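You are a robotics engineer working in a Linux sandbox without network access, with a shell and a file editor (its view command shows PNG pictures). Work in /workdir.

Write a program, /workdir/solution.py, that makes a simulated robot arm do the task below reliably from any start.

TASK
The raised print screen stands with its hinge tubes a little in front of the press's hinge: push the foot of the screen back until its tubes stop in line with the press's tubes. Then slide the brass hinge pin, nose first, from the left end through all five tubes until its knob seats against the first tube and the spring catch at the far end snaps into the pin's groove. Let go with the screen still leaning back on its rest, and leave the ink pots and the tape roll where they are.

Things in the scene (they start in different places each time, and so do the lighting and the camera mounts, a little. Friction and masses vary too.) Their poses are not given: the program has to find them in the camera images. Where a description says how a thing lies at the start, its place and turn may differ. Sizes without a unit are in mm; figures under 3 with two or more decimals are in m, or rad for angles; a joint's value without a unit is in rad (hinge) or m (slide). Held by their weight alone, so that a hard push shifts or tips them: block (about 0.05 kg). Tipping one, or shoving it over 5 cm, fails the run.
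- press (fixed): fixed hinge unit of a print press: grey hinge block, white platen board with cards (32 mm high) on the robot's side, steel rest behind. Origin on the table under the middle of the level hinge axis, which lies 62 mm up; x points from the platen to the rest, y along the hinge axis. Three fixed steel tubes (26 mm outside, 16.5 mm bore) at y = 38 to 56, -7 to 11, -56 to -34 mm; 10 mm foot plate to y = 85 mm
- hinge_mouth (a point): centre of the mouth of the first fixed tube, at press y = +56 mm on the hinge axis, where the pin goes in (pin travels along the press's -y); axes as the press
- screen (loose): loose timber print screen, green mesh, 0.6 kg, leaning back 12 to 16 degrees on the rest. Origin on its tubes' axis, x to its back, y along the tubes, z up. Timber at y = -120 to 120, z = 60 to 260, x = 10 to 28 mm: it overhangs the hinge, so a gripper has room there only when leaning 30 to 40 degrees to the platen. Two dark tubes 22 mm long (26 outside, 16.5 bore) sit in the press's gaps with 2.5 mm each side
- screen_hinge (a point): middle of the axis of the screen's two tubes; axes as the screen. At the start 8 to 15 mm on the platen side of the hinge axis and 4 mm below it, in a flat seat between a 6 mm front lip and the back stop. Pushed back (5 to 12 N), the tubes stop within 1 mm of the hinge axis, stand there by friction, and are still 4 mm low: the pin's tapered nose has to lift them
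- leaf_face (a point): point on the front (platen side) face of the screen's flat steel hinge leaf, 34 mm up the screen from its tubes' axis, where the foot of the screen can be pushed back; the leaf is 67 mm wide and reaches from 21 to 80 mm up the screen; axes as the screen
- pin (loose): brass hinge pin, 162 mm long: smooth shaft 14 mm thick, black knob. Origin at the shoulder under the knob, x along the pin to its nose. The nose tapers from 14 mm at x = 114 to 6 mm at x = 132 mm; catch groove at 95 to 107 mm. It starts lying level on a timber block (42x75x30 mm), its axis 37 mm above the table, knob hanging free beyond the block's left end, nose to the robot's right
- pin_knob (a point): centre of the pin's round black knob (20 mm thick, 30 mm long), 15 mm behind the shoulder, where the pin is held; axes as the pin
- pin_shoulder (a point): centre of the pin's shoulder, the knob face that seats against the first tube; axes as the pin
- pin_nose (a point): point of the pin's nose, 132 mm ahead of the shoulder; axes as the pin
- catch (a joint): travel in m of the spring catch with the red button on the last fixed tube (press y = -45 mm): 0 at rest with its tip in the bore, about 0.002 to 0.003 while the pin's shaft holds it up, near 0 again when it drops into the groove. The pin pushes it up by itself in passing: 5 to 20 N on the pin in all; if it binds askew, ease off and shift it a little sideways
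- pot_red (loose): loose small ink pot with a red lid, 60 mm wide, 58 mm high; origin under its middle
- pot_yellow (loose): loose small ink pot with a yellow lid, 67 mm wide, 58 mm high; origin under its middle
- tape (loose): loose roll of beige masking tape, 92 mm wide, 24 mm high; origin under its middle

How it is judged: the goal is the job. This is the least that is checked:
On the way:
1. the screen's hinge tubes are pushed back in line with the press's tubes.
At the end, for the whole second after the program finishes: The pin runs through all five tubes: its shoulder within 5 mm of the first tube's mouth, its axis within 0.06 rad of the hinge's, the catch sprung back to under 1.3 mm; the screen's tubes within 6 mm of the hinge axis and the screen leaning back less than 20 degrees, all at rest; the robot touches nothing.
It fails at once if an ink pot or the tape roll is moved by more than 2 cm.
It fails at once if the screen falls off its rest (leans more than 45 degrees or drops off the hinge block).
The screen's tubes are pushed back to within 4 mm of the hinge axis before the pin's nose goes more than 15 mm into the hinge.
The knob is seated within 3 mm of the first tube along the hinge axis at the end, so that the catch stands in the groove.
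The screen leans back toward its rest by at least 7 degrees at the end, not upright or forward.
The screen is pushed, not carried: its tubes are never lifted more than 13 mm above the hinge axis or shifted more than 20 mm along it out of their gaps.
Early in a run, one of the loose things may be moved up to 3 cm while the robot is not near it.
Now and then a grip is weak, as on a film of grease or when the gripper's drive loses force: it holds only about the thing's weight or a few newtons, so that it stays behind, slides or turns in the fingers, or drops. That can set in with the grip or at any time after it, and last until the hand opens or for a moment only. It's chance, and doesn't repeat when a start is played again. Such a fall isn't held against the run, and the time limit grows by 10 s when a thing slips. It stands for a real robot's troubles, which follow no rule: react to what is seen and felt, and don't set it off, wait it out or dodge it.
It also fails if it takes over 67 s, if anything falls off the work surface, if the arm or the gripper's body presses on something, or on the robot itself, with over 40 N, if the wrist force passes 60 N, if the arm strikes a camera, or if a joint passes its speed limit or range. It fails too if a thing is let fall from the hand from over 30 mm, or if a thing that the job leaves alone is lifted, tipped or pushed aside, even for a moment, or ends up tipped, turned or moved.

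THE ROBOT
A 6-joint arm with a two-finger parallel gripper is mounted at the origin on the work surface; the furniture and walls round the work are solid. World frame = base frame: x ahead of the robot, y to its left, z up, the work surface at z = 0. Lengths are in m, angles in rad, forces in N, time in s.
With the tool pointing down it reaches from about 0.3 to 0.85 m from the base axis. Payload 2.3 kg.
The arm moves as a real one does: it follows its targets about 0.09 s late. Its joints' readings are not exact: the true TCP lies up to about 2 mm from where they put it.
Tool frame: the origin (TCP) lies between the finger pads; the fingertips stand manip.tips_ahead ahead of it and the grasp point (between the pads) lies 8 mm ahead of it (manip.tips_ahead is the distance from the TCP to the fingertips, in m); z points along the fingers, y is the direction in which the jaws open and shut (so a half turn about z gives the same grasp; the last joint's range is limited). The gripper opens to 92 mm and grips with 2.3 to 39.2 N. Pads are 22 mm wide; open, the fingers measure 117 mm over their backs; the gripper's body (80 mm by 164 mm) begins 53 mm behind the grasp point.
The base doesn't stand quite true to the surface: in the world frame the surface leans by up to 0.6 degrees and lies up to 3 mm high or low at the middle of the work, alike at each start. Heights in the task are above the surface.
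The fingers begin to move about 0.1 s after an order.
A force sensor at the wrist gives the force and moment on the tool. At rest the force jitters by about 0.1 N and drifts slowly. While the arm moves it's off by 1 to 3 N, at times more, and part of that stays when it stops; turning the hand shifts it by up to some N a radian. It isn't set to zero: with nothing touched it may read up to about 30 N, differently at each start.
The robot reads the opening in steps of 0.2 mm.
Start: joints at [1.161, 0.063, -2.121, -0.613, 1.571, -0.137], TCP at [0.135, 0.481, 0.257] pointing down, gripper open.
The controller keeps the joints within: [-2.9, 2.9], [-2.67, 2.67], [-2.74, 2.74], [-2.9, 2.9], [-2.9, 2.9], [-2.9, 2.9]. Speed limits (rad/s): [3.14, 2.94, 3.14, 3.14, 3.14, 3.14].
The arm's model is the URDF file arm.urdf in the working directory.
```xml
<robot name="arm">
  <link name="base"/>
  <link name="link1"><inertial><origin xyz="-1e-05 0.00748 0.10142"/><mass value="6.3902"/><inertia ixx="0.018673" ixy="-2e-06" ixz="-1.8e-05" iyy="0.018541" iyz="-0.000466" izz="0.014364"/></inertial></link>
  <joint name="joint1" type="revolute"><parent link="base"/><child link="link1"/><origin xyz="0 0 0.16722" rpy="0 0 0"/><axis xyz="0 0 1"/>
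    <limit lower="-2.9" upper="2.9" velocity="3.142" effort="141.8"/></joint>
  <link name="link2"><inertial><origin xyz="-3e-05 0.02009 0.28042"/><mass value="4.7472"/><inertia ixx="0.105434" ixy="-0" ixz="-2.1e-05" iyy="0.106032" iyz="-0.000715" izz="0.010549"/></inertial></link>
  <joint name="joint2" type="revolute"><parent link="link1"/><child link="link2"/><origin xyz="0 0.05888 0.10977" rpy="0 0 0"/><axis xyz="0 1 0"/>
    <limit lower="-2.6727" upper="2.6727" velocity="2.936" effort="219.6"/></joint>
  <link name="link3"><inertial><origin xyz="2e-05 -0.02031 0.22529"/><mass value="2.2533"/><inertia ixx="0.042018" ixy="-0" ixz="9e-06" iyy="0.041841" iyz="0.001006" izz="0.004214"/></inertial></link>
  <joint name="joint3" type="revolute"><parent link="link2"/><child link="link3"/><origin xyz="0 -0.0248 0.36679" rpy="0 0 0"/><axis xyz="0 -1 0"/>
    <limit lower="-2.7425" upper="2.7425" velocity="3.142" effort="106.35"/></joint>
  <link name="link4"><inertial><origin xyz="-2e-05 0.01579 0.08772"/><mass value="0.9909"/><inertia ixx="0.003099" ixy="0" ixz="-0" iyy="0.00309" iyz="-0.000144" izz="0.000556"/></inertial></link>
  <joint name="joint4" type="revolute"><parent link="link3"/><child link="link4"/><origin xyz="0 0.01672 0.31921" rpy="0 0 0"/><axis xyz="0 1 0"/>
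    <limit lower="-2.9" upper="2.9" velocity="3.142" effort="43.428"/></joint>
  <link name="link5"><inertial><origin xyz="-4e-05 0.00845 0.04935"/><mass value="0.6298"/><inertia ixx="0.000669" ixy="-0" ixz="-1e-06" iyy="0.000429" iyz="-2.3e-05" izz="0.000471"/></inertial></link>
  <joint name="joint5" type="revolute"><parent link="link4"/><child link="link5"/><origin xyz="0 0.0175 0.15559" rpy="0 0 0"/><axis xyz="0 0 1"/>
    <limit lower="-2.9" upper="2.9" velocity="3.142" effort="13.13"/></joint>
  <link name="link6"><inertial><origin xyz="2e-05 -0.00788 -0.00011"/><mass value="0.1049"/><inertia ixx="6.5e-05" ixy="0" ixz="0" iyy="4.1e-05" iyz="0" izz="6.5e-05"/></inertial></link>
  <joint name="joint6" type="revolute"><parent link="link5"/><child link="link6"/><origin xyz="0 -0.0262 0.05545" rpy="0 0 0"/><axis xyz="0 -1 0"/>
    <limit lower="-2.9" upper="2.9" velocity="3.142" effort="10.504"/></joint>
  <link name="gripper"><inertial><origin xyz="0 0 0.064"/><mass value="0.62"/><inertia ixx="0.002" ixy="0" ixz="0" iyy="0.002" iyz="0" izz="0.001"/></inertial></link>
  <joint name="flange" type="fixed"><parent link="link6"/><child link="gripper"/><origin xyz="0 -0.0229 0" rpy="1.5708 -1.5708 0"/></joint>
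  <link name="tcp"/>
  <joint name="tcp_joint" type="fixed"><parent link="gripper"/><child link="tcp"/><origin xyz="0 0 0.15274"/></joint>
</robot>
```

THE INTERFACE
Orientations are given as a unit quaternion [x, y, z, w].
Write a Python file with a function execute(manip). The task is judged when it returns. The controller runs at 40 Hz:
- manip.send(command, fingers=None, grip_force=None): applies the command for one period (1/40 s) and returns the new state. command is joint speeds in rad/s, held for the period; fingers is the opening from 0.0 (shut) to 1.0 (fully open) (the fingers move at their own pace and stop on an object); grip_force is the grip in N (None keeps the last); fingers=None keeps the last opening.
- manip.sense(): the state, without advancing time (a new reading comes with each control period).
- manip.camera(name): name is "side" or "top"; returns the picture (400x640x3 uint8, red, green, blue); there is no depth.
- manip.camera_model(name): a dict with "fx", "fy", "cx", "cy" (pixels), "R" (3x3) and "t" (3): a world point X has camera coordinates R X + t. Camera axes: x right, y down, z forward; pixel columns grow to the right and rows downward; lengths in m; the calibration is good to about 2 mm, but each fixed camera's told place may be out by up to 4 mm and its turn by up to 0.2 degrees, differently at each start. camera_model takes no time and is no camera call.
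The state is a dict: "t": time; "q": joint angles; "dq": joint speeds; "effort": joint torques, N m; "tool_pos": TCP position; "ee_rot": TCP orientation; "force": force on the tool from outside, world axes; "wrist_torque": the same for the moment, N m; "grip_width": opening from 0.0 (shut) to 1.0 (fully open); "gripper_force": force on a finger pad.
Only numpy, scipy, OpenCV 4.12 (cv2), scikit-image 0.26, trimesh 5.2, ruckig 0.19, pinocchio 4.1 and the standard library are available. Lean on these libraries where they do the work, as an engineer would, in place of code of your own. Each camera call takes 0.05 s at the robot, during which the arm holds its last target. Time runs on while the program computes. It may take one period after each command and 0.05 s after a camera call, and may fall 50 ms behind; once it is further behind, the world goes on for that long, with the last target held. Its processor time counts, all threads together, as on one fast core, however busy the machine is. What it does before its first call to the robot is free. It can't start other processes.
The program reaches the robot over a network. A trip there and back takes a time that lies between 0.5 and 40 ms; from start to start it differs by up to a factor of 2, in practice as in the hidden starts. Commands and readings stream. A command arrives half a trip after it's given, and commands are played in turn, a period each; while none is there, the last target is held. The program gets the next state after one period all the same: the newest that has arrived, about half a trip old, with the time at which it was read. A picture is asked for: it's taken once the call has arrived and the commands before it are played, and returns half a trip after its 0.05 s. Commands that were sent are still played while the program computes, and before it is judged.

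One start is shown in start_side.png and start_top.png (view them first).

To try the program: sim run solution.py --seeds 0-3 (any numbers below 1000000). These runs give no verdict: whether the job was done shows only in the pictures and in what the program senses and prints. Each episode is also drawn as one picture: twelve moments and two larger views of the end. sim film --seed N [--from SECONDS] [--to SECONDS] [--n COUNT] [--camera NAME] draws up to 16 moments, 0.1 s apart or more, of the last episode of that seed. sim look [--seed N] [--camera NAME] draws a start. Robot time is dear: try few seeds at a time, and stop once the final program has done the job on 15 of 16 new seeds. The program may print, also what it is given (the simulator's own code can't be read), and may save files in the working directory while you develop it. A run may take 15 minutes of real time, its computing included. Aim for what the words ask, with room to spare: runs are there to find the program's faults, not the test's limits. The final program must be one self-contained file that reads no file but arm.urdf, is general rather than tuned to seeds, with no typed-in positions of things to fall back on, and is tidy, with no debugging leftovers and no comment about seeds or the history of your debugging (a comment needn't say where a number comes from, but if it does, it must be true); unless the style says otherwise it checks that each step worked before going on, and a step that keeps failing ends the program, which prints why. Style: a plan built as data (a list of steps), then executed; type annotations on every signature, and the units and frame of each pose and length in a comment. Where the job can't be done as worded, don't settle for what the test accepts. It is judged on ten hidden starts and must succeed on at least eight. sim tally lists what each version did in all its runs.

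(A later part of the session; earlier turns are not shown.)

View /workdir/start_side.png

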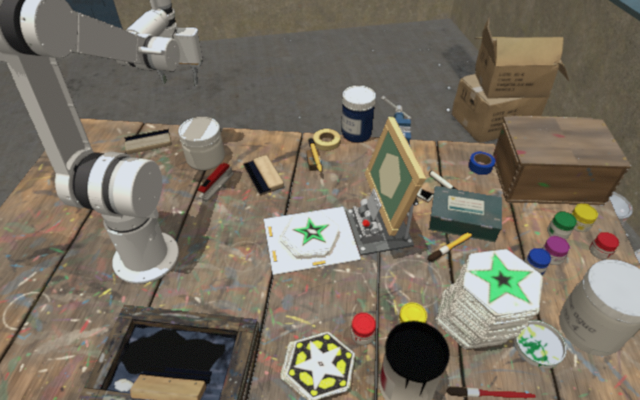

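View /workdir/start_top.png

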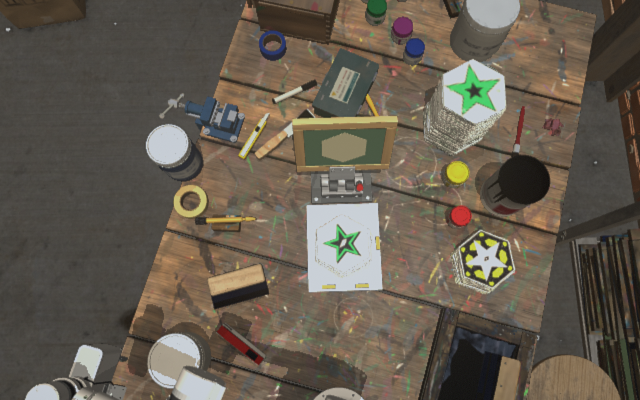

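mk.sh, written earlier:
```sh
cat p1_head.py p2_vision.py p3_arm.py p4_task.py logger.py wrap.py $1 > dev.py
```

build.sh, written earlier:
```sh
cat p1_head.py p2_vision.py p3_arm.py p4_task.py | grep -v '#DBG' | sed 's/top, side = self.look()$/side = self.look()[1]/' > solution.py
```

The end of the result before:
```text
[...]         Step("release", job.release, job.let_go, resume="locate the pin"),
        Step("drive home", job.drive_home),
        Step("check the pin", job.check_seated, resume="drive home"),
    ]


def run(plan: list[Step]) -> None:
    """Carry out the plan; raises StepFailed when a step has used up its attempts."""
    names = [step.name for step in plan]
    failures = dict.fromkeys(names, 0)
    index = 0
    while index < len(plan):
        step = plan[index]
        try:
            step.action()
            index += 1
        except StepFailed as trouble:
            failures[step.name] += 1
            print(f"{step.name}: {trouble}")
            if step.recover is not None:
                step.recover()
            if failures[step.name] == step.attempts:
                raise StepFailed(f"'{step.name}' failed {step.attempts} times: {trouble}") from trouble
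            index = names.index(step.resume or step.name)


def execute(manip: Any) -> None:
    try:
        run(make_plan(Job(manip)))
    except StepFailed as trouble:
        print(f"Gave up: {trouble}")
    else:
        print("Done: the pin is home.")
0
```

```bash
cd /workdir && sed -n 1,420p solution.py
```

```bash
cd /workdir && sed -n 420,900p solution.py; cat build.sh mk.sh
```

```text
"""Hinge a print screen: push its foot back, thread the hinge pin, and drive the pin home.

The gripper's body is too wide to pass the screen's timber with the pin in hand, so the pin goes
in in two stages: held by its knob for about half its length, then pushed by the shut fingertips.

Units: m, rad, s, N, and px for pictures. Frames:
  world  the robot's base frame.
  press  origin on the table under the middle of the hinge axis; x from the platen to the rest,
         y along the axis to the left, z up. The pin travels along -y.
  tool   origin at the TCP; z along the fingers, y the way the jaws open.
"""
from __future__ import annotations

from contextlib import suppress
from dataclasses import dataclass, replace
from itertools import product
from typing import Any, Callable

import cv2
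import numpy as np
import pinocchio as pino
from pinocchio import SE3
from scipy.ndimage import map_coordinates
from scipy.optimize import least_squares
from scipy.special import expit

Array = np.ndarray
X, Y, Z = np.eye(3)

# Work surface in the world frame, measured by touch: z = SURFACE @ (1, x, y), m.
SURFACE = np.array([0.0000, 0.0005, -0.0070])

# Press, m, press frame.
HINGE_HEIGHT = 0.062
MOUTH_Y = 0.056                                  # the far end of the hinge is at -MOUTH_Y
PLATEN_CENTRE = np.array([-0.170, 0.0, 0.008])   # of its top face
PLATEN_CORNERS = np.array([[-1, -1, 0], [1, -1, 0], [1, 1, 0], [-1, 1, 0]]) * (0.120, 0.100, 0.0)
BUTTON = np.array([-0.0248, -0.0450, 0.0877])    # middle of the catch's red button, at rest
TIMBER_EDGE_Y = 0.1225                           # the screen's left edge, with its sideways play
MESH_FOOT = np.array([0.0300, 0.07, 0.140])      # the green mesh's lower edge, left, with the tubes in line
# Corners of what hides the table behind it from the side camera: the hinge block and the screen.
BLINDS = (np.array(list(product((-0.036, 0.022), (-MOUTH_Y, MOUTH_Y), (0.010, 0.076)))),
          np.array([(x, y, z) for y in (-TIMBER_EDGE_Y, TIMBER_EDGE_Y)
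                    for x, z in ((0.018, 0.115), (0.042, 0.112), (0.055, 0.315), (0.085, 0.312))]))

# Pin, m, along its axis from the shoulder to the nose.
PIN_LENGTH = 0.132
SHAFT_RADIUS = 0.007
KNOB_LENGTH = 0.030
KNOB_WIDTH = 0.020
ON_BLOCK = (0.037, 0.037)                        # heights of shoulder and nose above the table
ON_TABLE = (0.010, 0.0065)
# Convex pieces of the brass shaft, each as rings of (station, radius).
PIN_PIECES = (((0.0, SHAFT_RADIUS), (0.095, SHAFT_RADIUS)),
              ((0.090, 0.0047), (0.112, 0.0047)),
              ((0.107, SHAFT_RADIUS), (0.114, SHAFT_RADIUS), (PIN_LENGTH, 0.003)))


class StepFailed(Exception):
    """A step did not do what it should; the message says why."""


def unit(vector: Array) -> Array:
    return vector / np.linalg.norm(vector)


def surface_z(point: Array) -> float:
    """Height (m, world) of the work surface under a world point (m)."""
    return float(SURFACE @ (1.0, point[0], point[1]))


def on_surface(x: float, y: float, yaw: float) -> SE3:
    """World pose of a frame that stands on the surface at (x, y) m, turned by yaw (rad)."""
    tilt = pino.exp3(np.array([SURFACE[2], -SURFACE[1], 0.0]))
    return SE3(tilt @ pino.exp3(yaw * Z), np.array([x, y, surface_z(np.array([x, y]))]))


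def place(frame: SE3, points: Array) -> Array:
    """Points (..., 3; m) given in a frame, expressed in that frame's parent."""
    return np.asarray(points) @ frame.rotation.T + frame.translation


# ---------------------------------------------------------------------------------- vision

@dataclass(frozen=True)
class View:
    """A picture with the pinhole model of the camera that took it."""
    focal: Array      # px
    centre: Array     # px
    pose: SE3         # world in the camera's frame, m
    rgb: Array        # float picture, 0 to 255
    blinds: tuple[Array, ...] = ()   # corners (m, world) of convex things that may hide the pin

    def project(self, points: Array) -> Array:
        """Pixels (..., 2) of world points (..., 3; m)."""
        local = place(self.pose, points)
        return self.focal * local[..., :2] / local[..., 2:] + self.centre

    def lift(self, pixels: Array, z: float | Array) -> Array:
        """World points (m) at world height z (m) that are seen at the pixels."""
        eye = self.pose.inverse()
        flat = (pixels - self.centre) / self.focal
        rays = np.concatenate([flat, np.ones_like(flat[..., :1])], -1) @ eye.rotation.T
        return eye.translation + rays * ((z - eye.translation[2]) / rays[..., 2])[..., None]

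    def brass(self) -> Array:
        """How yellow each pixel is, whatever the light: 0 table, 0.8 pin, NaN behind a blind."""
        red, green, blue = (plane * (100.0 / plane.mean()) for plane in cv2.split(self.rgb))
        yellow = 3.4 * (np.minimum(red, green) - blue) / (green + blue + 25.0)
        for corners in self.blinds:
            cv2.fillConvexPoly(yellow, cv2.convexHull(np.round(self.project(corners)).astype(np.int32)), np.nan)
        return yellow

    def redness(self) -> Array:
        """How red each pixel is, whatever the light: under 0.2 for timber, over 0.5 for red paint."""
        red, green, blue = cv2.split(self.rgb)
        return (red - np.maximum(green, blue)) / (red + 40.0)


@dataclass(frozen=True)
class Pin:
    """Pose of the pin, world frame."""
    shoulder: Array   # m
    axis: Array       # unit vector toward the nose

    def at(self, station: float) -> Array:
        """World point (m) on the axis, `station` m ahead of the shoulder."""
        return self.shoulder + station * self.axis

    def moved(self, motion: SE3) -> Pin:
        return Pin(place(motion, self.shoulder), motion.rotation @ self.axis)


def sample(picture: Array, pixels: Array) -> Array:
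    """Interpolated values of a one-channel picture at pixels (..., 2)."""
    return map_coordinates(picture, [pixels[..., 1], pixels[..., 0]], order=1, mode="nearest")


def brass_share(brass: Array, pixels: Array) -> Array:
    """Mean yellowness of rows of pixels (..., n, 2), over those that are not behind a blind."""
    values = np.clip(sample(brass, pixels), 0.0, 0.9)
    return np.nansum(values, axis=-1) / np.maximum(np.isfinite(values).sum(axis=-1), 1)


def platen_outline(view: View, press: SE3) -> tuple[Array, Array]:
    """Pixels (4, n, 2) along the edges of the platen's top face, and the edges' outward normals (4, 2)."""
    corners = view.project(place(press, PLATEN_CENTRE + PLATEN_CORNERS))
    sides = np.roll(corners, -1, axis=0) - corners
    outward = sides[:, ::-1] * (-1, 1) / np.linalg.norm(sides, axis=1, keepdims=True)
    return corners[:, None] + np.linspace(0.1, 0.9, 24)[:, None] * sides[:, None], outward


def rough_press(view: View) -> Array:
    """Press (x m, y m, yaw rad; world): the small red spot that has the white platen before it."""
    spots = cv2.connectedComponentsWithStats((view.redness() > 0.3).astype(np.uint8))
    pale = np.log(view.rgb.min(axis=2) + 10.0)
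    best, best_contrast = None, 0.25
    for area, pixel in zip(spots[2][:, cv2.CC_STAT_AREA], spots[3]):
        if not 20 < area < 130:
            continue
        button = view.lift(pixel, BUTTON[2])
        for yaw in np.radians(np.arange(-30.0, 30.1, 1.0)):
            guess = np.append((button - pino.exp3(yaw * Z) @ BUTTON)[:2], yaw)
            points, outward = platen_outline(view, on_surface(*guess))
            inner, outer = (sample(pale, points + step * outward[:, None]) for step in (-1.5, 1.5))
            contrast = np.clip(inner - outer, -0.7, 0.7).mean()
            if contrast > best_contrast:
                best, best_contrast = guess, contrast
    if best is None:
        raise StepFailed("the press is not in sight")
    return best


def platen_edges(view: View, press: SE3) -> tuple[Array, Array]:
    """Pixels (4, n, 2) on the platen's edges, sought near `press`, and each edge's doubt (px)."""
    starts, outward = platen_outline(view, press)
    steps = np.arange(-6.0, 6.01, 0.25)
    lines = starts[:, :, None] + steps[:, None] * outward[:, None, None]
    fall = -np.gradient(sample(view.rgb.min(axis=2), lines), axis=2)
    near = np.abs(steps - steps[fall.mean(axis=1).argmax(axis=1)][:, None, None]) < 2.5
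    weight = np.clip(fall - 0.3 * (fall * near).max(axis=2, keepdims=True), 1e-6, None) * near
    # Where the board's side face shows, the light decides whether its top or its foot is the edge.
    feet = platen_outline(view, press * SE3(np.eye(3), -PLATEN_CENTRE[2] * Z))[0]
    face = np.clip(np.sum((feet - starts).mean(axis=1) * outward, axis=1), 0.0, None)
    return starts + (weight @ steps / weight.sum(axis=2))[..., None] * outward[:, None], 0.5 + 3.0 * face


def button_pixel(view: View, press: SE3) -> Array:
    """Middle (px) of the catch's red button."""
    reach = np.arange(-9, 10)
    pixels = np.stack(np.meshgrid(reach, reach), -1) + np.round(view.project(place(press, BUTTON)))
    redness = sample(view.rgb[..., 0] - view.rgb[..., 1:].max(axis=2), pixels)
    if redness.max() < 40:
        raise StepFailed("the catch's red button is not in sight")
    weight = np.clip(redness / redness.max() - 0.25, 0.0, 0.3)
    return np.tensordot(weight, pixels, 2) / weight.sum()


def fit_press(views: list[View]) -> tuple[SE3, list[SE3]]:
    """World pose of the press, and camera poses trimmed so that both views agree on it."""
    guess = rough_press(views[0])
    edges = [platen_edges(view, on_surface(*guess)) for view in views]
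    buttons = [button_pixel(view, on_surface(*guess)) for view in views]
    # Expected errors of each camera: its told place (m) and turn (rad), and its blurring of white (px).
    spread = np.array([0.002] * 3 + [np.radians(0.1)] * 3 + [0.2])

    def trims(params: Array) -> Array:
        return params[3:].reshape(-1, len(spread)) * spread

    def trimmed(params: Array) -> list[View]:
        return [replace(view, pose=pino.exp6(trim[:6]) * view.pose) for view, trim in zip(views, trims(params))]

    def residuals(params: Array) -> Array:
        press, parts = on_surface(*params[:3]), [params[3:]]
        for view, blur, (edge, doubt), button in zip(trimmed(params), trims(params)[:, 6], edges, buttons):
            points, outward = platen_outline(view, press)
            parts.append(((np.einsum("enk,ek->en", edge - points, outward) - blur) / doubt[:, None]).ravel())
            parts.append((view.project(place(press, BUTTON)) - button) / 0.2)
        return np.concatenate(parts)

    start = np.append(guess, np.zeros(len(spread) * len(views)))
    fit = least_squares(residuals, start, loss="soft_l1", f_scale=1.5, x_scale="jac", ftol=1e-5)
    if np.median(np.abs(fit.fun)) > 1.0:
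        raise StepFailed("the two cameras do not agree on the press")
    return on_surface(*fit.x[:3]), [view.pose for view in trimmed(fit.x)]


TURN = np.linspace(0.0, 2 * np.pi, 24, endpoint=False)
CIRCLE = np.column_stack([np.cos(TURN), np.sin(TURN)])
MIN_MATCH = 0.4   # of the side view to a bar, for it to be the pin; a clear view gives about 0.7


def outside_pin(view: View, pin: Pin, pixels: Array) -> Array:
    """Signed distance (px) of pixels (n, 2) from the outline of the brass shaft."""
    across = unit(np.cross(pin.axis, Z))
    ring = CIRCLE @ np.array([across, np.cross(pin.axis, across)])
    along = unit(view.project(pin.at(PIN_LENGTH)) - view.project(pin.shoulder))
    normals = CIRCLE @ np.array([along, along[::-1] * (-1, 1)])
    heights = pixels @ normals.T
    distances = []
    for piece in PIN_PIECES:
        rim = view.project(np.vstack([pin.at(station) + radius * ring for station, radius in piece]))
        distances.append((heights - (rim @ normals.T).max(axis=0)).max(axis=1))
    return np.min(distances, axis=0)


def fit_pin(views: list[View], brass: list[Array], guess: Pin, trust: float) -> tuple[Pin, float]:
    """Fit the shaft's outline to both views. Returns the pin and its misfit in the top view.

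    `trust` (m) is how far the heights of the guess's ends are expected to be out.
    """
    across = unit(np.cross(guess.axis, Z))
    sway = np.array([across, np.cross(guess.axis, across)])
    patches = []
    for view, picture in zip(views, brass):
        ends = view.project(np.array([guess.shoulder, guess.at(PIN_LENGTH)]))
        low, high = np.floor(ends.min(axis=0)) - 8, ends.max(axis=0) + 8
        pixels = np.mgrid[low[0]:high[0], low[1]:high[1]].reshape(2, -1).T
        pixels = pixels[(outside_pin(view, guess, pixels) < 3.0) & np.isfinite(sample(picture, pixels))]
        seen = sample(picture, pixels)
        level = max(np.percentile(seen, 85), 0.5)
        patches.append((view, pixels, np.clip((seen / level - 0.25) / 0.65, 0.0, 1.0)))

    def posed(params: Array) -> Pin:   # params in mm: the shoulder's shift, then the nose's sway
        return Pin(guess.shoulder + 1e-3 * params[:3],
                   unit(PIN_LENGTH * guess.axis + 1e-3 * params[3:] @ sway))

    def residuals(params: Array) -> Array:
        pin = posed(params)
        parts = [expit(-outside_pin(view, pin, pixels) / 0.35) - seen for view, pixels, seen in patches]
        rise = [pin.at(station)[2] - guess.at(station)[2] for station in (0.0, PIN_LENGTH)]
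        return np.concatenate(parts + [0.3 * np.array(rise) / trust])

    fit = least_squares(residuals, np.zeros(5), loss="soft_l1", f_scale=0.3, x_scale=3.0,
                        ftol=1e-4, max_nfev=15)
    return posed(fit.x), float(np.sqrt(np.mean(fit.fun[:len(patches[0][1])] ** 2)))


def shaft_bars(view: View, mask: Array) -> list[Array]:
    """End pixels (2, 2), left end first, of every bar in a mask that could be the pin's shaft."""
    mask = cv2.morphologyEx(mask.astype(np.uint8), cv2.MORPH_CLOSE, np.ones((3, 3), np.uint8))
    bars = []
    for contour in cv2.findContours(mask, cv2.RETR_EXTERNAL, cv2.CHAIN_APPROX_NONE)[0]:
        centre, size, degrees = cv2.minAreaRect(contour)
        turn = np.radians(degrees + (0 if size[0] > size[1] else 90))
        half = (max(size) + 0.5) / 2 * np.array([np.cos(turn), np.sin(turn)])
        ends = np.array([centre - half, centre + half])
        span = np.subtract(*view.lift(ends, ON_BLOCK[0]))
        length = np.linalg.norm(span)
        if 0.6 < length / PIN_LENGTH < 1.2 and 0.006 < length * min(size) / (max(size) + 0.5) < 0.024:
            bars.append(ends if span[1] > 0 else ends[::-1])
    return bars


def raise_bar(views: list[View], side_brass: Array, bar: Array,
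              rests: tuple[tuple[float, float], ...] = ()) -> tuple[Array, float, bool]:
    """Give a bar (2, 2; px) of the top view the heights that best match the side view.

    `rests` lists heights (m above the table) of shoulder and nose in which the pin may be lying;
    one that matches is preferred and taken as exact, for height is what the cameras tell worst.
    Returns the ends (2, 3; m, world), the match, and whether they are such a rest.
    """
    ground = np.array([surface_z(end) for end in views[0].lift(bar, ON_BLOCK[0])])
    heights = np.array(list(product(np.arange(0.001, 0.11, 0.003), repeat=2)))
    tries = views[0].lift(np.broadcast_to(bar, (len(heights), 2, 2)), ground + heights)
    spans = tries[:, 1] - tries[:, 0]

    def yellow(shares: Array) -> Array:
        return brass_share(side_brass, views[1].project(tries[:, :1] + shares[:, None] * spans[:, None]))

    match = (yellow(np.linspace(0.0, 1.0, 12)) - 0.2 * yellow(np.array([-0.1, -0.06]))
             - 0.2 * yellow(np.array([1.06, 1.1])) - 10.0 * np.abs(np.linalg.norm(spans, axis=1) - PIN_LENGTH))
    for rest in rests:
        resting = match[np.abs(heights - rest).max(axis=1) < 0.007].max()
        if resting > match.max() - 0.05:
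            return views[0].lift(bar, ground + rest), float(resting), True
    return tries[match.argmax()], float(match.max()), False


def shows_knob(view: View, pin: Pin) -> bool:
    """Whether the picture is black just behind the shoulder."""
    grey = view.rgb.mean(axis=2)
    knob, shaft = (sample(grey, view.project(np.array([pin.at(station) for station in stations])))
                   for stations in ((-0.005, -0.008, -0.011), (0.03, 0.06, 0.09)))
    return knob.min() < 0.5 * shaft.max()


def find_pin(views: list[View], rests: tuple[tuple[float, float], ...] = ()) -> Pin:
    """The pin, wherever it is in the open with its nose to the right; `rests` as for raise_bar."""
    brass = [view.brass() for view in views]
    for threshold in (0.64, 0.54, 0.74):
        for bar in shaft_bars(views[0], brass[0] > threshold):
            ends, match, resting = raise_bar(views, brass[1], bar, rests)
            guess = Pin(ends[0], unit(ends[1] - ends[0]))
            if match > MIN_MATCH and shows_knob(views[0], guess):
                pin, misfit = fit_pin(views, brass, guess, 0.0003 if resting else 0.01)
                if misfit < 0.18:
                    return pin
    raise StepFailed("the pin is not in sight")


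def brass_run(view: View, press: SE3, start: float, stop: float) -> float:
    """Length (m) of brass that shows on the hinge axis, unbroken, from press y = start toward stop."""
    reach = np.arange(0.0, abs(stop - start), 0.0005)
    points = [[(x, start + np.sign(stop - start) * step, HINGE_HEIGHT) for x in (-0.004, 0.0, 0.004)]
              for step in reach]
    values = sample(view.brass(), view.project(place(press, points))).max(axis=1)
    yellow = values > 0.5
    first = yellow.argmax()
    if not yellow.any() or reach[first] - reach[np.isfinite(values).argmax()] > 0.016:
        return 0.0
    return float(reach[first + np.append(yellow[first:-1], False).argmin()])


def pin_in_hinge(views: list[View], press: SE3) -> Pin | None:
    """The pin if it stands out of the first tube, level or hanging by its nose; otherwise None."""
    shown = brass_run(views[0], press, MOUTH_Y, 0.22)
    if not 0.03 < shown < PIN_LENGTH - 0.005:
        return None
    across = np.linspace(-0.02, 0.02, 41)
    section = place(press, across[:, None] * X + (0.0, MOUTH_Y + shown - 0.008, HINGE_HEIGHT))
    weight = np.clip(sample(views[0].brass(), views[0].project(section)) - 0.4, 1e-6, 0.25)
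    left = place(press, [weight @ across / weight.sum(), MOUTH_Y + shown, HINGE_HEIGHT])
    mouth = place(press, [0.0, MOUTH_Y, HINGE_HEIGHT])
    brass, shares = np.nan_to_num(views[1].brass()), np.linspace(0.0, 0.45, 8)[:, None]
    best, best_match = None, MIN_MATCH
    for height in np.arange(0.01, HINGE_HEIGHT + 0.004, 0.001):
        shoulder = views[0].lift(views[0].project(left), height)
        pin = Pin(shoulder, unit(mouth - shoulder))
        match = (brass_share(brass, views[1].project(shoulder + shares * (mouth - shoulder)))
                 - 0.4 * brass_share(brass, views[1].project(np.array([pin.at(-0.012), pin.at(-0.016)]))))
        if match > best_match:
            best, best_match = pin, match
    return best


def mesh_shortfall(view: View, press: SE3) -> float:
    """How far (m) the foot of the screen's green mesh stands in front of its place when in line."""
    red, green, blue = cv2.split(view.rgb)
    greenness = (green - np.maximum(red, blue)) / (green + 20.0)
    forward = np.arange(-0.012, 0.02, 0.0005)
    shortfalls = []
    for corner in (MESH_FOOT, MESH_FOOT * (1, -1, 1)):
        points = corner - forward[:, None, None] * X + np.linspace(-0.008, 0.008, 5)[:, None] * Y
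        is_green = sample(greenness, view.project(place(press, points))).mean(axis=1) > 0.0
        if not is_green[0]:
            raise StepFailed("the screen is not on its rest")
        shortfalls.append(forward[np.append(is_green[:-1], False).argmin()])
    return float(max(shortfalls))


# ------------------------------------------------------------------------------------- arm

PERIOD = 0.025                 # s
JOINT_RANGE = np.array([2.9, 2.67, 2.74, 2.9, 2.9, 2.9]) - 0.03   # rad, either way
JOINT_SPEED = 2.3              # rad/s, the most that is ever commanded
FULL_OPENING = 0.092           # m
GRIP_FORCE = 39.0              # N
BUMP_FORCE = 20.0              # N, a change of force that ends a free move
FORCE_NOISE = 1.0              # N, at a creeping pace
GIVE = 0.0004                  # m/s of sideways yielding per N
MAX_GIVE = 0.005               # m


def easing(distance: float, angle: float) -> Array:
    """Share of a move (m, rad) done after each period: minimum jerk, slow enough not to ring."""
    seconds = max(np.cbrt(distance / 0.1), np.cbrt(angle / 0.5), angle / 1.0, 0.2)
    time = np.linspace(0.0, 1.0, int(seconds / PERIOD) + 1)[1:]
    return time ** 3 * (10 - 15 * time + 6 * time ** 2)


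class Arm:
    """Straight-line and force-guarded motion. Poses are of the TCP in the world frame (m)."""

    def __init__(self, manip: Any) -> None:
        self.model = pino.buildModelFromUrdf("arm.urdf")
        self.data = self.model.createData()
        self.tcp = self.model.getFrameId("tcp")
        self.manip = manip
        self.state = manip.sense()
```

```text
        self.state = manip.sense()
        self.joints = np.array(self.state["q"])   # rad, the controller's target

    def forward(self, joints: Array) -> SE3:
        pino.framesForwardKinematics(self.model, self.data, joints)
        return self.data.oMf[self.tcp].copy()

    def inverse(self, pose: SE3, joints: Array) -> Array:
        """Joint angles (rad) for a pose, near the given ones."""
        for _ in range(30):
            error = pino.log6(self.forward(joints).actInv(pose)).vector
            if np.linalg.norm(error) < 1e-6 and np.all(np.abs(joints) < JOINT_RANGE):
                return joints
            jacobian = pino.computeFrameJacobian(self.model, self.data, joints, self.tcp)
            change = np.linalg.solve(jacobian, error)
            joints = joints + change / max(1.0, np.abs(change).max() / 0.3)
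        raise StepFailed(f"the arm cannot reach {np.round(pose.translation, 3)}")

    @property
    def target(self) -> SE3:
        return self.forward(self.joints)

    @property
    def pose(self) -> SE3:
        return self.forward(np.array(self.state["q"]))

    @property
    def opening(self) -> float:
        """Gap between the pads, m."""
        return FULL_OPENING * self.state["grip_width"]

    def send(self, joints: Array) -> None:
        """Advance one period toward the joint angles (rad)."""
        speeds = (joints - self.joints) / PERIOD
        speeds /= max(1.0, np.abs(speeds).max() / JOINT_SPEED)
        self.state = self.manip.send(speeds)
        self.joints = self.joints + speeds * PERIOD

    def rest(self, seconds: float = 0.25) -> Array:
        """Hold still; returns the wrist force (N, world) at the end."""
        forces = []
        for _ in range(round(seconds / PERIOD)):
            self.send(self.joints)
            forces.append(self.state["force"])
        return np.mean(forces[-3:], axis=0)

    def order_fingers(self, opening: float) -> None:
        """Start the fingers toward an opening (m) without waiting for them."""
        self.state = self.manip.send(np.zeros(6), fingers=opening / FULL_OPENING, grip_force=GRIP_FORCE)

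    def fingers(self, opening: float) -> float:
        """Move the fingers toward an opening (m); returns the opening at which they stop."""
        self.order_fingers(opening)
        self.rest(0.2)
        for _ in range(20):
            before = self.opening
            self.rest(0.1)
            if abs(self.opening - before) < 0.0003:
                break
        return self.opening

    def follow(self, path: list[Array], bump: float) -> None:
        """Play joint angles (rad), one per period; fails if the force changes by `bump` (N)."""
        tare = np.array(self.state["force"])
        for joints in path:
            self.send(joints)
            while np.abs(joints - self.joints).max() > 1e-9:
                self.send(joints)
            if np.linalg.norm(self.state["force"] - tare) > bump:
                self.recoil(0.002 * unit(self.state["force"] - tare))
                raise StepFailed("the hand bumped into something")

    def move(self, goal: SE3, via: Array | None = None, bump: float = BUMP_FORCE) -> None:
        """Move in a straight line, or in a curve that is drawn toward `via` (m, world)."""
        start = self.target
        first, last = start.translation, goal.translation
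        via = (first + last) / 2 if via is None else via
        turn = pino.log3(start.rotation.T @ goal.rotation)
        path = [self.joints]
        for share in easing(np.linalg.norm(via - first) + np.linalg.norm(last - via), np.linalg.norm(turn)):
            point = (1 - share) ** 2 * first + 2 * share * (1 - share) * via + share ** 2 * last
            path.append(self.inverse(SE3(start.rotation @ pino.exp3(share * turn), point), path[-1]))
        self.follow(path[1:], bump)

    def shift(self, offset: Array, bump: float = BUMP_FORCE) -> None:
        """Move by an offset (m, world) without turning."""
        self.move(SE3(self.target.rotation, self.target.translation + offset), bump=bump)

    def swing(self, goal: SE3) -> None:
        """Move round the base, evenly in the joints."""
        start, bearing = self.joints, np.arctan2(goal.translation[1], goal.translation[0])
        change = self.inverse(goal, np.append(bearing, start[1:])) - start
        distance = np.linalg.norm(goal.translation - self.target.translation)
        self.follow([start + share * change for share in easing(distance, np.abs(change).max())], BUMP_FORCE)

    def settle(self) -> None:
        """Wait until the arm has caught up with its target."""
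        self.rest(0.2)
        for _ in range(20):
            if np.linalg.norm(self.pose.translation - self.target.translation) < 0.0005:
                break
            self.rest(PERIOD)

    def recoil(self, offset: Array) -> None:
        """Put the target back where the lagging arm is, plus an offset (m, world), at once."""
        self.send(self.inverse(SE3(self.pose.rotation, self.pose.translation + offset), self.joints))

    def feel(self, direction: Array, distance: float, speed: float, limit: float,
             go_on: Callable[[], bool] = lambda: True) -> bool:
        """Advance along a world direction by up to `distance` (m) at up to `speed` (m/s).

        The hand slows as the resistance grows and gives way to side forces, which would wedge what
        it pushes. Returns True if `limit` (N) stopped it; it also ends when `go_on` says no.
        """
        tare = self.rest()
        start, done, pace, aside = self.target, 0.0, 0.0, np.zeros(3)
        while done < distance and go_on():
            force = self.state["force"] - tare
            resistance = -force @ direction
            if resistance > limit or np.linalg.norm(force) > 1.25 * limit + 5.0:
                self.recoil(np.zeros(3))
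                return True
            sideways = force + resistance * direction
            sideways *= max(0.0, 1.0 - FORCE_NOISE / (np.linalg.norm(sideways) + 1e-9))
            aside = np.clip(aside + GIVE * PERIOD * sideways, -MAX_GIVE, MAX_GIVE)
            pace = min(pace + 0.1 * PERIOD, speed * np.clip(1.3 - resistance / limit, 0.3, 1.0))
            done = min(distance, done + pace * PERIOD)
            self.send(self.inverse(SE3(start.rotation, start.translation + done * direction + aside), self.joints))
        return False


# ------------------------------------------------------------------------------------ task

# Gripper, m, tool frame.
TIP_HALF_WIDTH = 0.011         # along x
TIP_THICKNESS = 0.010          # of one finger, along y
BODY_CORNERS = np.array(list(product((-0.040, 0.040), (-0.082, 0.082), (-0.045, -0.150))))
PICK_OPENING = 0.042

# The hand pointing down, as rotations in the press frame. The first turns the lug on the
# gripper's body away from the pin, which it would hide from the top camera.
JAWS_ACROSS = np.column_stack([-Y, -X, -Z])
JAWS_ALONG = np.column_stack([X, -Y, -Z])

GRASP_LEAN = np.radians(15)    # of the hand toward the knob's end, which keeps its body off the screen
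GRASP_DEPTH = 0.010            # m, lowest fingertip corner under the pin's axis: still above the tape roll
CLEAR_HEIGHT = 0.105           # m above the table, where the fingertips travel
BESIDE = np.array([-0.02, 0.20, 0.125])         # m, press frame: fingertips left of the screen
LEAF_AT_STOP = np.array([0.0145, 0.0, 0.098])   # m, press frame: the pushed point, with the tubes in line
SCREEN_PUSH = unit(X + 0.2 * Z)                 # press frame; pushed level, the tips wedge the screen down
STANDOFF = 0.035               # m from the nose to the mouth; a drooping nose stays off the foot plate
MIN_THREADED = 0.039           # m in the hinge, from where the pin stays level when let go
SEATED_NOSE = PIN_LENGTH - 2 * MOUTH_Y   # m of the nose beyond the last tube when the knob is home
# Offsets (m, press frame) that are tried in turn when the nose is blocked.
NUDGES = 0.0025 * np.array([0 * Z, -Z, X, -X, Z])


def leaning(upright: Array, forward: float, left: float) -> Array:
    """A hand rotation leant by `forward` (rad) toward the robot and by `left` (rad) toward the knob."""
    return pino.exp3(-forward * Y) @ pino.exp3(-left * X) @ upright


def pose_with(rotation: Array, tool_point: Array, point: Array) -> SE3:
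    """The pose of that rotation that puts `tool_point` (m, tool) on `point` (m, the pose's frame)."""
    return SE3(rotation, point - rotation @ tool_point)


class Job:
    """The steps of the job, the ways to recover from them, and what they find out."""

    def __init__(self, manip: Any) -> None:
        self.manip = manip
        self.arm = Arm(manip)
        self.models = {name: manip.camera_model(name) for name in ("top", "side")}
        self.camera_poses = [SE3(np.array(m["R"]), np.array(m["t"])) for m in self.models.values()]
        self.tip = manip.tips_ahead * Z                  # m, tool frame: middle of the fingertips
        self.heel = self.tip - TIP_HALF_WIDTH * X        # m, tool frame: their lowest corner in a grasp
        self.front_edge = self.tip + TIP_HALF_WIDTH * X  # m, tool frame: pushes the screen
        self.right_edge = self.tip + TIP_THICKNESS * Y   # m, tool frame: pushes the knob
        self.press = SE3.Identity()                      # world
        self.pin = Pin(np.zeros(3), -Y)                  # world, as last seen out of the hand
        self.first_seen = self.pin                       # world
        self.held = self.pin                             # tool frame

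    # -- helpers

    def look(self) -> list[View]:
        """Top and side views, taken with the arm at rest."""
        self.arm.settle()
        top, side = (View(np.array([model["fx"], model["fy"]]), np.array([model["cx"], model["cy"]]), pose,
                          self.manip.camera(name).astype(np.float32))
                     for (name, model), pose in zip(self.models.items(), self.camera_poses))
        return [top, replace(side, blinds=tuple(place(self.press, corners) for corners in BLINDS))]

    def register(self, error: Array) -> None:
        """Correct the cameras, and all they have told, by an error (m, press frame) found by touch."""
        motion = SE3(np.eye(3), self.toward(error))
        self.press = motion * self.press
        self.pin, self.first_seen = self.pin.moved(motion), self.first_seen.moved(motion)
        self.camera_poses = [pose * motion.inverse() for pose in self.camera_poses]

    def toward(self, direction: Array) -> Array:
        """World vector of a press-frame vector."""
        return self.press.rotation @ direction

    def in_press(self, point: Array) -> Array:
        """Where a tool-frame point (m) now is in the press frame (m)."""
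        return place(self.press.actInv(self.arm.pose), point)

    def pusher_pose(self, point: Array) -> SE3:
        """World pose of the shut fingers, with their right edge on `point` (m, press), to push along -y."""
        return self.press * pose_with(leaning(JAWS_ALONG, np.radians(25), np.radians(20)), self.right_edge, point)

    def viewing_pose(self, knob: Array) -> SE3:
        """World pose near a knob (m, world) in which the arm hides the pin from neither camera."""
        point = np.array([knob[0] - 0.03, knob[1] + 0.05, CLEAR_HEIGHT])
        return pose_with(leaning(JAWS_ACROSS, np.radians(25), GRASP_LEAN), self.tip, point)

    def grasp_pose(self, height: float = 0.0) -> SE3:
        """World pose for gripping the knob where it was last seen, raised by `height` (m)."""
        across = unit(np.cross(Z, self.pin.axis))
        up = np.cross(self.pin.axis, across)
        rotation = np.column_stack([across, -self.pin.axis, up]) @ leaning(JAWS_ACROSS, 0.0, GRASP_LEAN)
        behind = TIP_HALF_WIDTH / np.cos(GRASP_LEAN) - GRASP_DEPTH * np.tan(GRASP_LEAN)
        point = self.pin.at(-KNOB_LENGTH / 2 - behind) - GRASP_DEPTH * up
        point[2] = max(point[2], surface_z(point) + 0.001) + height
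        return pose_with(rotation, self.heel, point)

    def present_pose(self, gap: float, nudge: Array = NUDGES[0]) -> SE3:
        """World pose that puts the held pin on the hinge axis with its nose `gap` (m) from the mouth."""
        pin, axis = self.held.moved(self.arm.target), self.toward(-Y)
        turn = pino.exp3((np.arctan2(axis[1], axis[0]) - np.arctan2(pin.axis[1], pin.axis[0])) * Z)
        turn = pino.Quaternion.FromTwoVectors(turn @ pin.axis, axis).matrix() @ turn
        # A little low, because the screen's tubes are.
        nose = place(self.press, nudge + (0.0, MOUTH_Y + gap, HINGE_HEIGHT - 0.001))
        return pose_with(turn, pin.at(PIN_LENGTH), nose) * self.arm.target

    def room_to_screen(self, pose: SE3) -> float:
        """How far (m) the gripper's body, at a world pose, is to the left of the screen's timber."""
        return float(place(self.press.actInv(pose), BODY_CORNERS)[:, 1].min() - TIMBER_EDGE_Y)

    def nose_gap(self) -> float:
        """Distance (m) from the held pin's nose to the mouth along the hinge; negative once inside."""
        return float(self.in_press(self.held.at(PIN_LENGTH))[1] - MOUTH_Y)

    def holds_knob(self) -> bool:
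        return abs(self.arm.opening - KNOB_WIDTH) < 0.0025

    def require_knob(self) -> None:
        if not self.holds_knob():
            raise StepFailed(f"the fingers are {1000 * self.arm.opening:.0f} mm apart, not on the knob")

    # -- steps

    def survey(self) -> None:
        self.press, self.camera_poses = fit_press(self.look())
        views = self.look()
        self.pin = self.first_seen = find_pin(views, (ON_BLOCK, ON_TABLE))

    def touch_mouth(self) -> None:
        """Feel for the first tube's end: the cameras may be a centimetre out along the hinge."""
        self.arm.order_fingers(0.0)
        self.arm.swing(self.pusher_pose(BESIDE))
        self.arm.move(self.pusher_pose(np.array([-0.002, MOUTH_Y + 0.017, HINGE_HEIGHT])))
        if not self.arm.feel(self.toward(-Y), 0.034, 0.014, 4.0):
            self.arm.move(self.pusher_pose(BESIDE))
            raise StepFailed("the first tube is not where it was seen")
        self.register((self.in_press(self.right_edge)[1] - MOUTH_Y) * Y)

    def push_screen(self) -> None:
        def at(point: Array) -> SE3:   # m, press frame
            return self.press * pose_with(leaning(JAWS_ALONG, np.radians(16), 0.0), self.front_edge, point)

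        self.arm.order_fingers(0.0)
        self.arm.move(at(LEAF_AT_STOP - 0.025 * SCREEN_PUSH), via=at(np.array([-0.06, 0.07, 0.12])).translation)
        stopped = self.arm.feel(self.toward(SCREEN_PUSH), 0.038, 0.014, 22.0)
        if stopped:
            self.register((self.in_press(self.front_edge) - LEAF_AT_STOP) * X)
        self.arm.shift(self.toward(-0.012 * X), bump=45.0)
        self.arm.move(at(BESIDE), via=at(np.array([-0.06, 0.0, BESIDE[2]])).translation)
        if not stopped:
            raise StepFailed("the screen's foot met no stop")

    def check_screen(self) -> None:
        self.arm.order_fingers(PICK_OPENING)
        self.arm.move(self.viewing_pose(self.pin.at(-KNOB_LENGTH / 2)))
        if mesh_shortfall(self.look()[0], self.press) > 0.0022:
            raise StepFailed("the screen's tubes still stand in front of the hinge")

    def locate_pin(self) -> None:
        for knob in (self.pin.at(-KNOB_LENGTH / 2), self.first_seen.at(-0.06)):
            self.arm.move(self.viewing_pose(knob))
            views = self.look()
            with suppress(StepFailed):
                self.pin = pin_in_hinge(views, self.press) or find_pin(views, (ON_BLOCK, ON_TABLE))
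                return
        raise StepFailed("the pin is not in sight")

    def grasp(self) -> None:
        if self.room_to_screen(self.grasp_pose()) < 0.0 or self.pin.axis @ -Y < 0.5:
            raise StepFailed("the pin lies where the hand has no room for it")
        # Low down the fingers may meet the block or the tape roll, so that part is felt.
        heel = place(self.grasp_pose(), self.heel)
        height = heel[2] - surface_z(heel)
        felt = max(0.005, 0.033 - height)
        self.arm.move(self.grasp_pose(felt), via=self.grasp_pose(CLEAR_HEIGHT - height).translation)
        if self.arm.feel(-Z, felt, 0.012, 5.0):
            self.arm.shift(0.001 * Z, bump=45.0)
        self.arm.settle()
        self.arm.fingers(0.0)
        self.require_knob()
        self.held = self.pin.moved(self.arm.pose.inverse())

    def lift(self) -> None:
        if self.nose_gap() < 0.0 and abs(self.in_press(self.held.at(PIN_LENGTH))[0]) < 0.01:
            self.arm.feel(-self.pin.axis, 0.015 - self.nose_gap(), 0.03, 25.0)
            self.arm.move(self.present_pose(STANDOFF))
        else:
            lowest = min(end[2] - surface_z(end) for end in (self.pin.shoulder, self.pin.at(PIN_LENGTH)))
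            self.arm.shift((HINGE_HEIGHT - lowest) * Z)
        self.require_knob()
        # Only the side camera is sure to see the pin here.
        views, pin = self.look(), self.held.moved(self.arm.pose)
        expected = np.array([pin.shoulder, pin.at(PIN_LENGTH)])
        seen, match, _ = raise_bar(views, views[1].brass(), views[0].project(expected))
        if match < MIN_MATCH or (expected - seen)[:, 2].max() > 0.018:
            raise StepFailed("the pin has not come up level with the hand")

    def carry(self) -> None:
        self.arm.move(self.present_pose(STANDOFF))
        self.require_knob()

    def aim(self) -> None:
        for _ in range(3):
            seen, pin = find_pin(self.look()), self.held.moved(self.arm.pose)
            expected = np.array([pin.shoulder, pin.at(PIN_LENGTH)])
            errors = np.array([seen.shoulder, seen.at(PIN_LENGTH)]) - expected
            self.require_knob()
            if np.abs(errors).max() > 0.035:
                raise StepFailed("the pin has slipped in the fingers")
            errors[:, 2] -= np.clip(errors[:, 2], -0.003, 0.003)   # that much may be the cameras' own
            back, front = expected + errors
            self.held = Pin(back, unit(front - back)).moved(self.arm.pose.inverse())
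            if np.abs(errors[:, 2]).max() < 0.003:
                return
            self.arm.move(self.present_pose(STANDOFF))
        raise StepFailed("the pin does not follow the hand")

    def thread(self) -> None:
        gap = 0.004
        for nudge in NUDGES:
            self.arm.move(self.present_pose(gap, nudge), bump=30.0)
            travel = self.room_to_screen(self.arm.target) - 0.002
            blocked = self.arm.feel(self.toward(-Y), travel, 0.018, 16.0, self.holds_knob)
            if not (blocked and self.holds_knob()) or -self.nose_gap() > MIN_THREADED + 0.004:
                break
            gap = self.nose_gap() + 0.006
        # The side camera sees under the hand; looking down at 45 degrees, it sees one radius more of the shaft.
        side = self.look()[1]
        shown = brass_run(side, self.press, MOUTH_Y, 0.22) - SHAFT_RADIUS
        if not 0.05 < shown < PIN_LENGTH - MIN_THREADED or -self.nose_gap() < MIN_THREADED:
            raise StepFailed("the pin did not go far enough in")

    def release(self) -> None:
        if self.arm.fingers(PICK_OPENING) < 1.5 * KNOB_WIDTH:
            raise StepFailed("the fingers did not open")
        self.arm.shift(self.toward(np.array([0.0, 0.035, 0.04])))
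        pin = pin_in_hinge(self.look(), self.press)
        if pin is None or place(self.press.inverse(), pin.shoulder)[2] < HINGE_HEIGHT - 0.014:
            raise StepFailed("the pin does not stand level in the hinge")

    def drive_home(self) -> None:
        def remaining() -> float:   # m from the fingers' edge to where the seated knob ends
            return float(self.in_press(self.right_edge)[1] - MOUTH_Y - KNOB_LENGTH)

        self.arm.order_fingers(0.0)
        views = self.look()
        shown, pin = brass_run(views[0], self.press, MOUTH_Y, 0.22), pin_in_hinge(views, self.press)
        # Half in, the pin may stand askew; it straightens as it goes.
        askew = 0.0 if pin is None else place(self.press.inverse(), pin.at(-KNOB_LENGTH))[0]
        start = np.array([askew, MOUTH_Y + shown + KNOB_LENGTH + 0.010, HINGE_HEIGHT - 0.001])
        inward = self.toward(unit(np.array([-askew, -shown - 0.010, 0.0])))
        self.arm.move(self.pusher_pose(start), via=place(self.press, start + (-0.04, 0.04, 0.04)))
        for nudge in NUDGES:
            stopped = self.arm.feel(inward, remaining() + 0.016, 0.02, 28.0)
            short = remaining()
            self.arm.shift(self.toward(0.006 * Y), bump=50.0)
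            if short < 0.002:
                break
            self.arm.shift(self.toward(nudge))
        self.arm.shift(self.toward(np.array([-0.05, 0.06, 0.06])))
        if not stopped or abs(short) > 0.004:
            raise StepFailed(f"the push ended {1000 * short:.0f} mm from where the knob should seat")

    def check_seated(self) -> None:
        top = self.look()[0]
        nose, bare = brass_run(top, self.press, -MOUTH_Y, -0.1), brass_run(top, self.press, MOUTH_Y, 0.22)
        if nose < SEATED_NOSE - 0.004 or bare > 0.002:
            raise StepFailed(f"{1000 * nose:.0f} mm of nose and {1000 * bare:.0f} mm of shaft show")

    # -- recoveries

    def return_beside(self) -> None:
        """Bring the hand back to where it sets out for the screen."""
        self.arm.move(self.pusher_pose(BESIDE))
        self.arm.move(self.pusher_pose(np.array([-0.03, 0.1, BESIDE[2]])))

    def let_go(self) -> None:
        """Open the hand and rise clear."""
        self.arm.fingers(PICK_OPENING)
        tip = place(self.arm.target, self.tip)
        self.pin = Pin(tip - KNOB_LENGTH / 2 * Y, -Y)   # where to look for it first
        self.arm.shift(max(CLEAR_HEIGHT - 0.02 - tip[2], 0.02) * Z, bump=45.0)

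    def put_back(self) -> None:
        """Lower the pin, if it is still in the hand, to where it was picked up."""
        if self.arm.opening > SHAFT_RADIUS:
            self.arm.feel(-Z, self.arm.target.translation[2] - self.grasp_pose().translation[2], 0.018, 10.0)
        self.let_go()

    def put_down(self) -> None:
        """Take the pin, if it is still in the hand, clear of the hinge and lay it on the table."""
        def holding() -> bool:
            return self.arm.opening > SHAFT_RADIUS

        self.arm.feel(self.toward(Y), STANDOFF - self.nose_gap(), 0.04, 25.0, holding)
        heel = place(self.arm.target, self.heel)
        self.arm.feel(-Z, heel[2] - surface_z(heel) - 0.003, 0.018, 12.0, holding)
        self.let_go()


@dataclass(frozen=True)
class Step:
    name: str
    action: Callable[[], None]
    recover: Callable[[], None] | None = None   # run after a failure
    resume: str | None = None                   # the step to go on from then; this one if None
    attempts: int = 3


def make_plan(job: Job) -> list[Step]:
    return [
        Step("survey", job.survey),
        Step("touch the hinge", job.touch_mouth, attempts=2),
        Step("push the screen", job.push_screen, job.return_beside),
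        Step("check the screen", job.check_screen, job.return_beside, resume="push the screen"),
        Step("locate the pin", job.locate_pin, attempts=2),
        Step("grasp", job.grasp, job.let_go, resume="locate the pin"),
        Step("lift", job.lift, job.put_back, resume="locate the pin"),
        Step("carry", job.carry, job.put_down, resume="locate the pin"),
        Step("aim", job.aim, job.put_down, resume="locate the pin"),
        Step("thread", job.thread, job.put_down, resume="locate the pin"),
        Step("release", job.release, job.let_go, resume="locate the pin"),
        Step("drive home", job.drive_home),
        Step("check the pin", job.check_seated, resume="drive home"),
    ]


def run(plan: list[Step]) -> None:
    """Carry out the plan; raises StepFailed when a step has used up its attempts."""
    names = [step.name for step in plan]
    failures = dict.fromkeys(names, 0)
    index = 0
    while index < len(plan):
        step = plan[index]
        try:
            step.action()
            index += 1
        except StepFailed as trouble:
            failures[step.name] += 1
            print(f"{step.name}: {trouble}")
            if step.recover is not None:
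                step.recover()
            if failures[step.name] == step.attempts:
                raise StepFailed(f"'{step.name}' failed {step.attempts} times: {trouble}") from trouble
            index = names.index(step.resume or step.name)


def execute(manip: Any) -> None:
    try:
        run(make_plan(Job(manip)))
cat p1_head.py p2_vision.py p3_arm.py p4_task.py | grep -v '#DBG' | sed 's/top, side = self.look()$/side = self.look()[1]/' > solution.py
cat p1_head.py p2_vision.py p3_arm.py p4_task.py logger.py wrap.py $1 > dev.py
```

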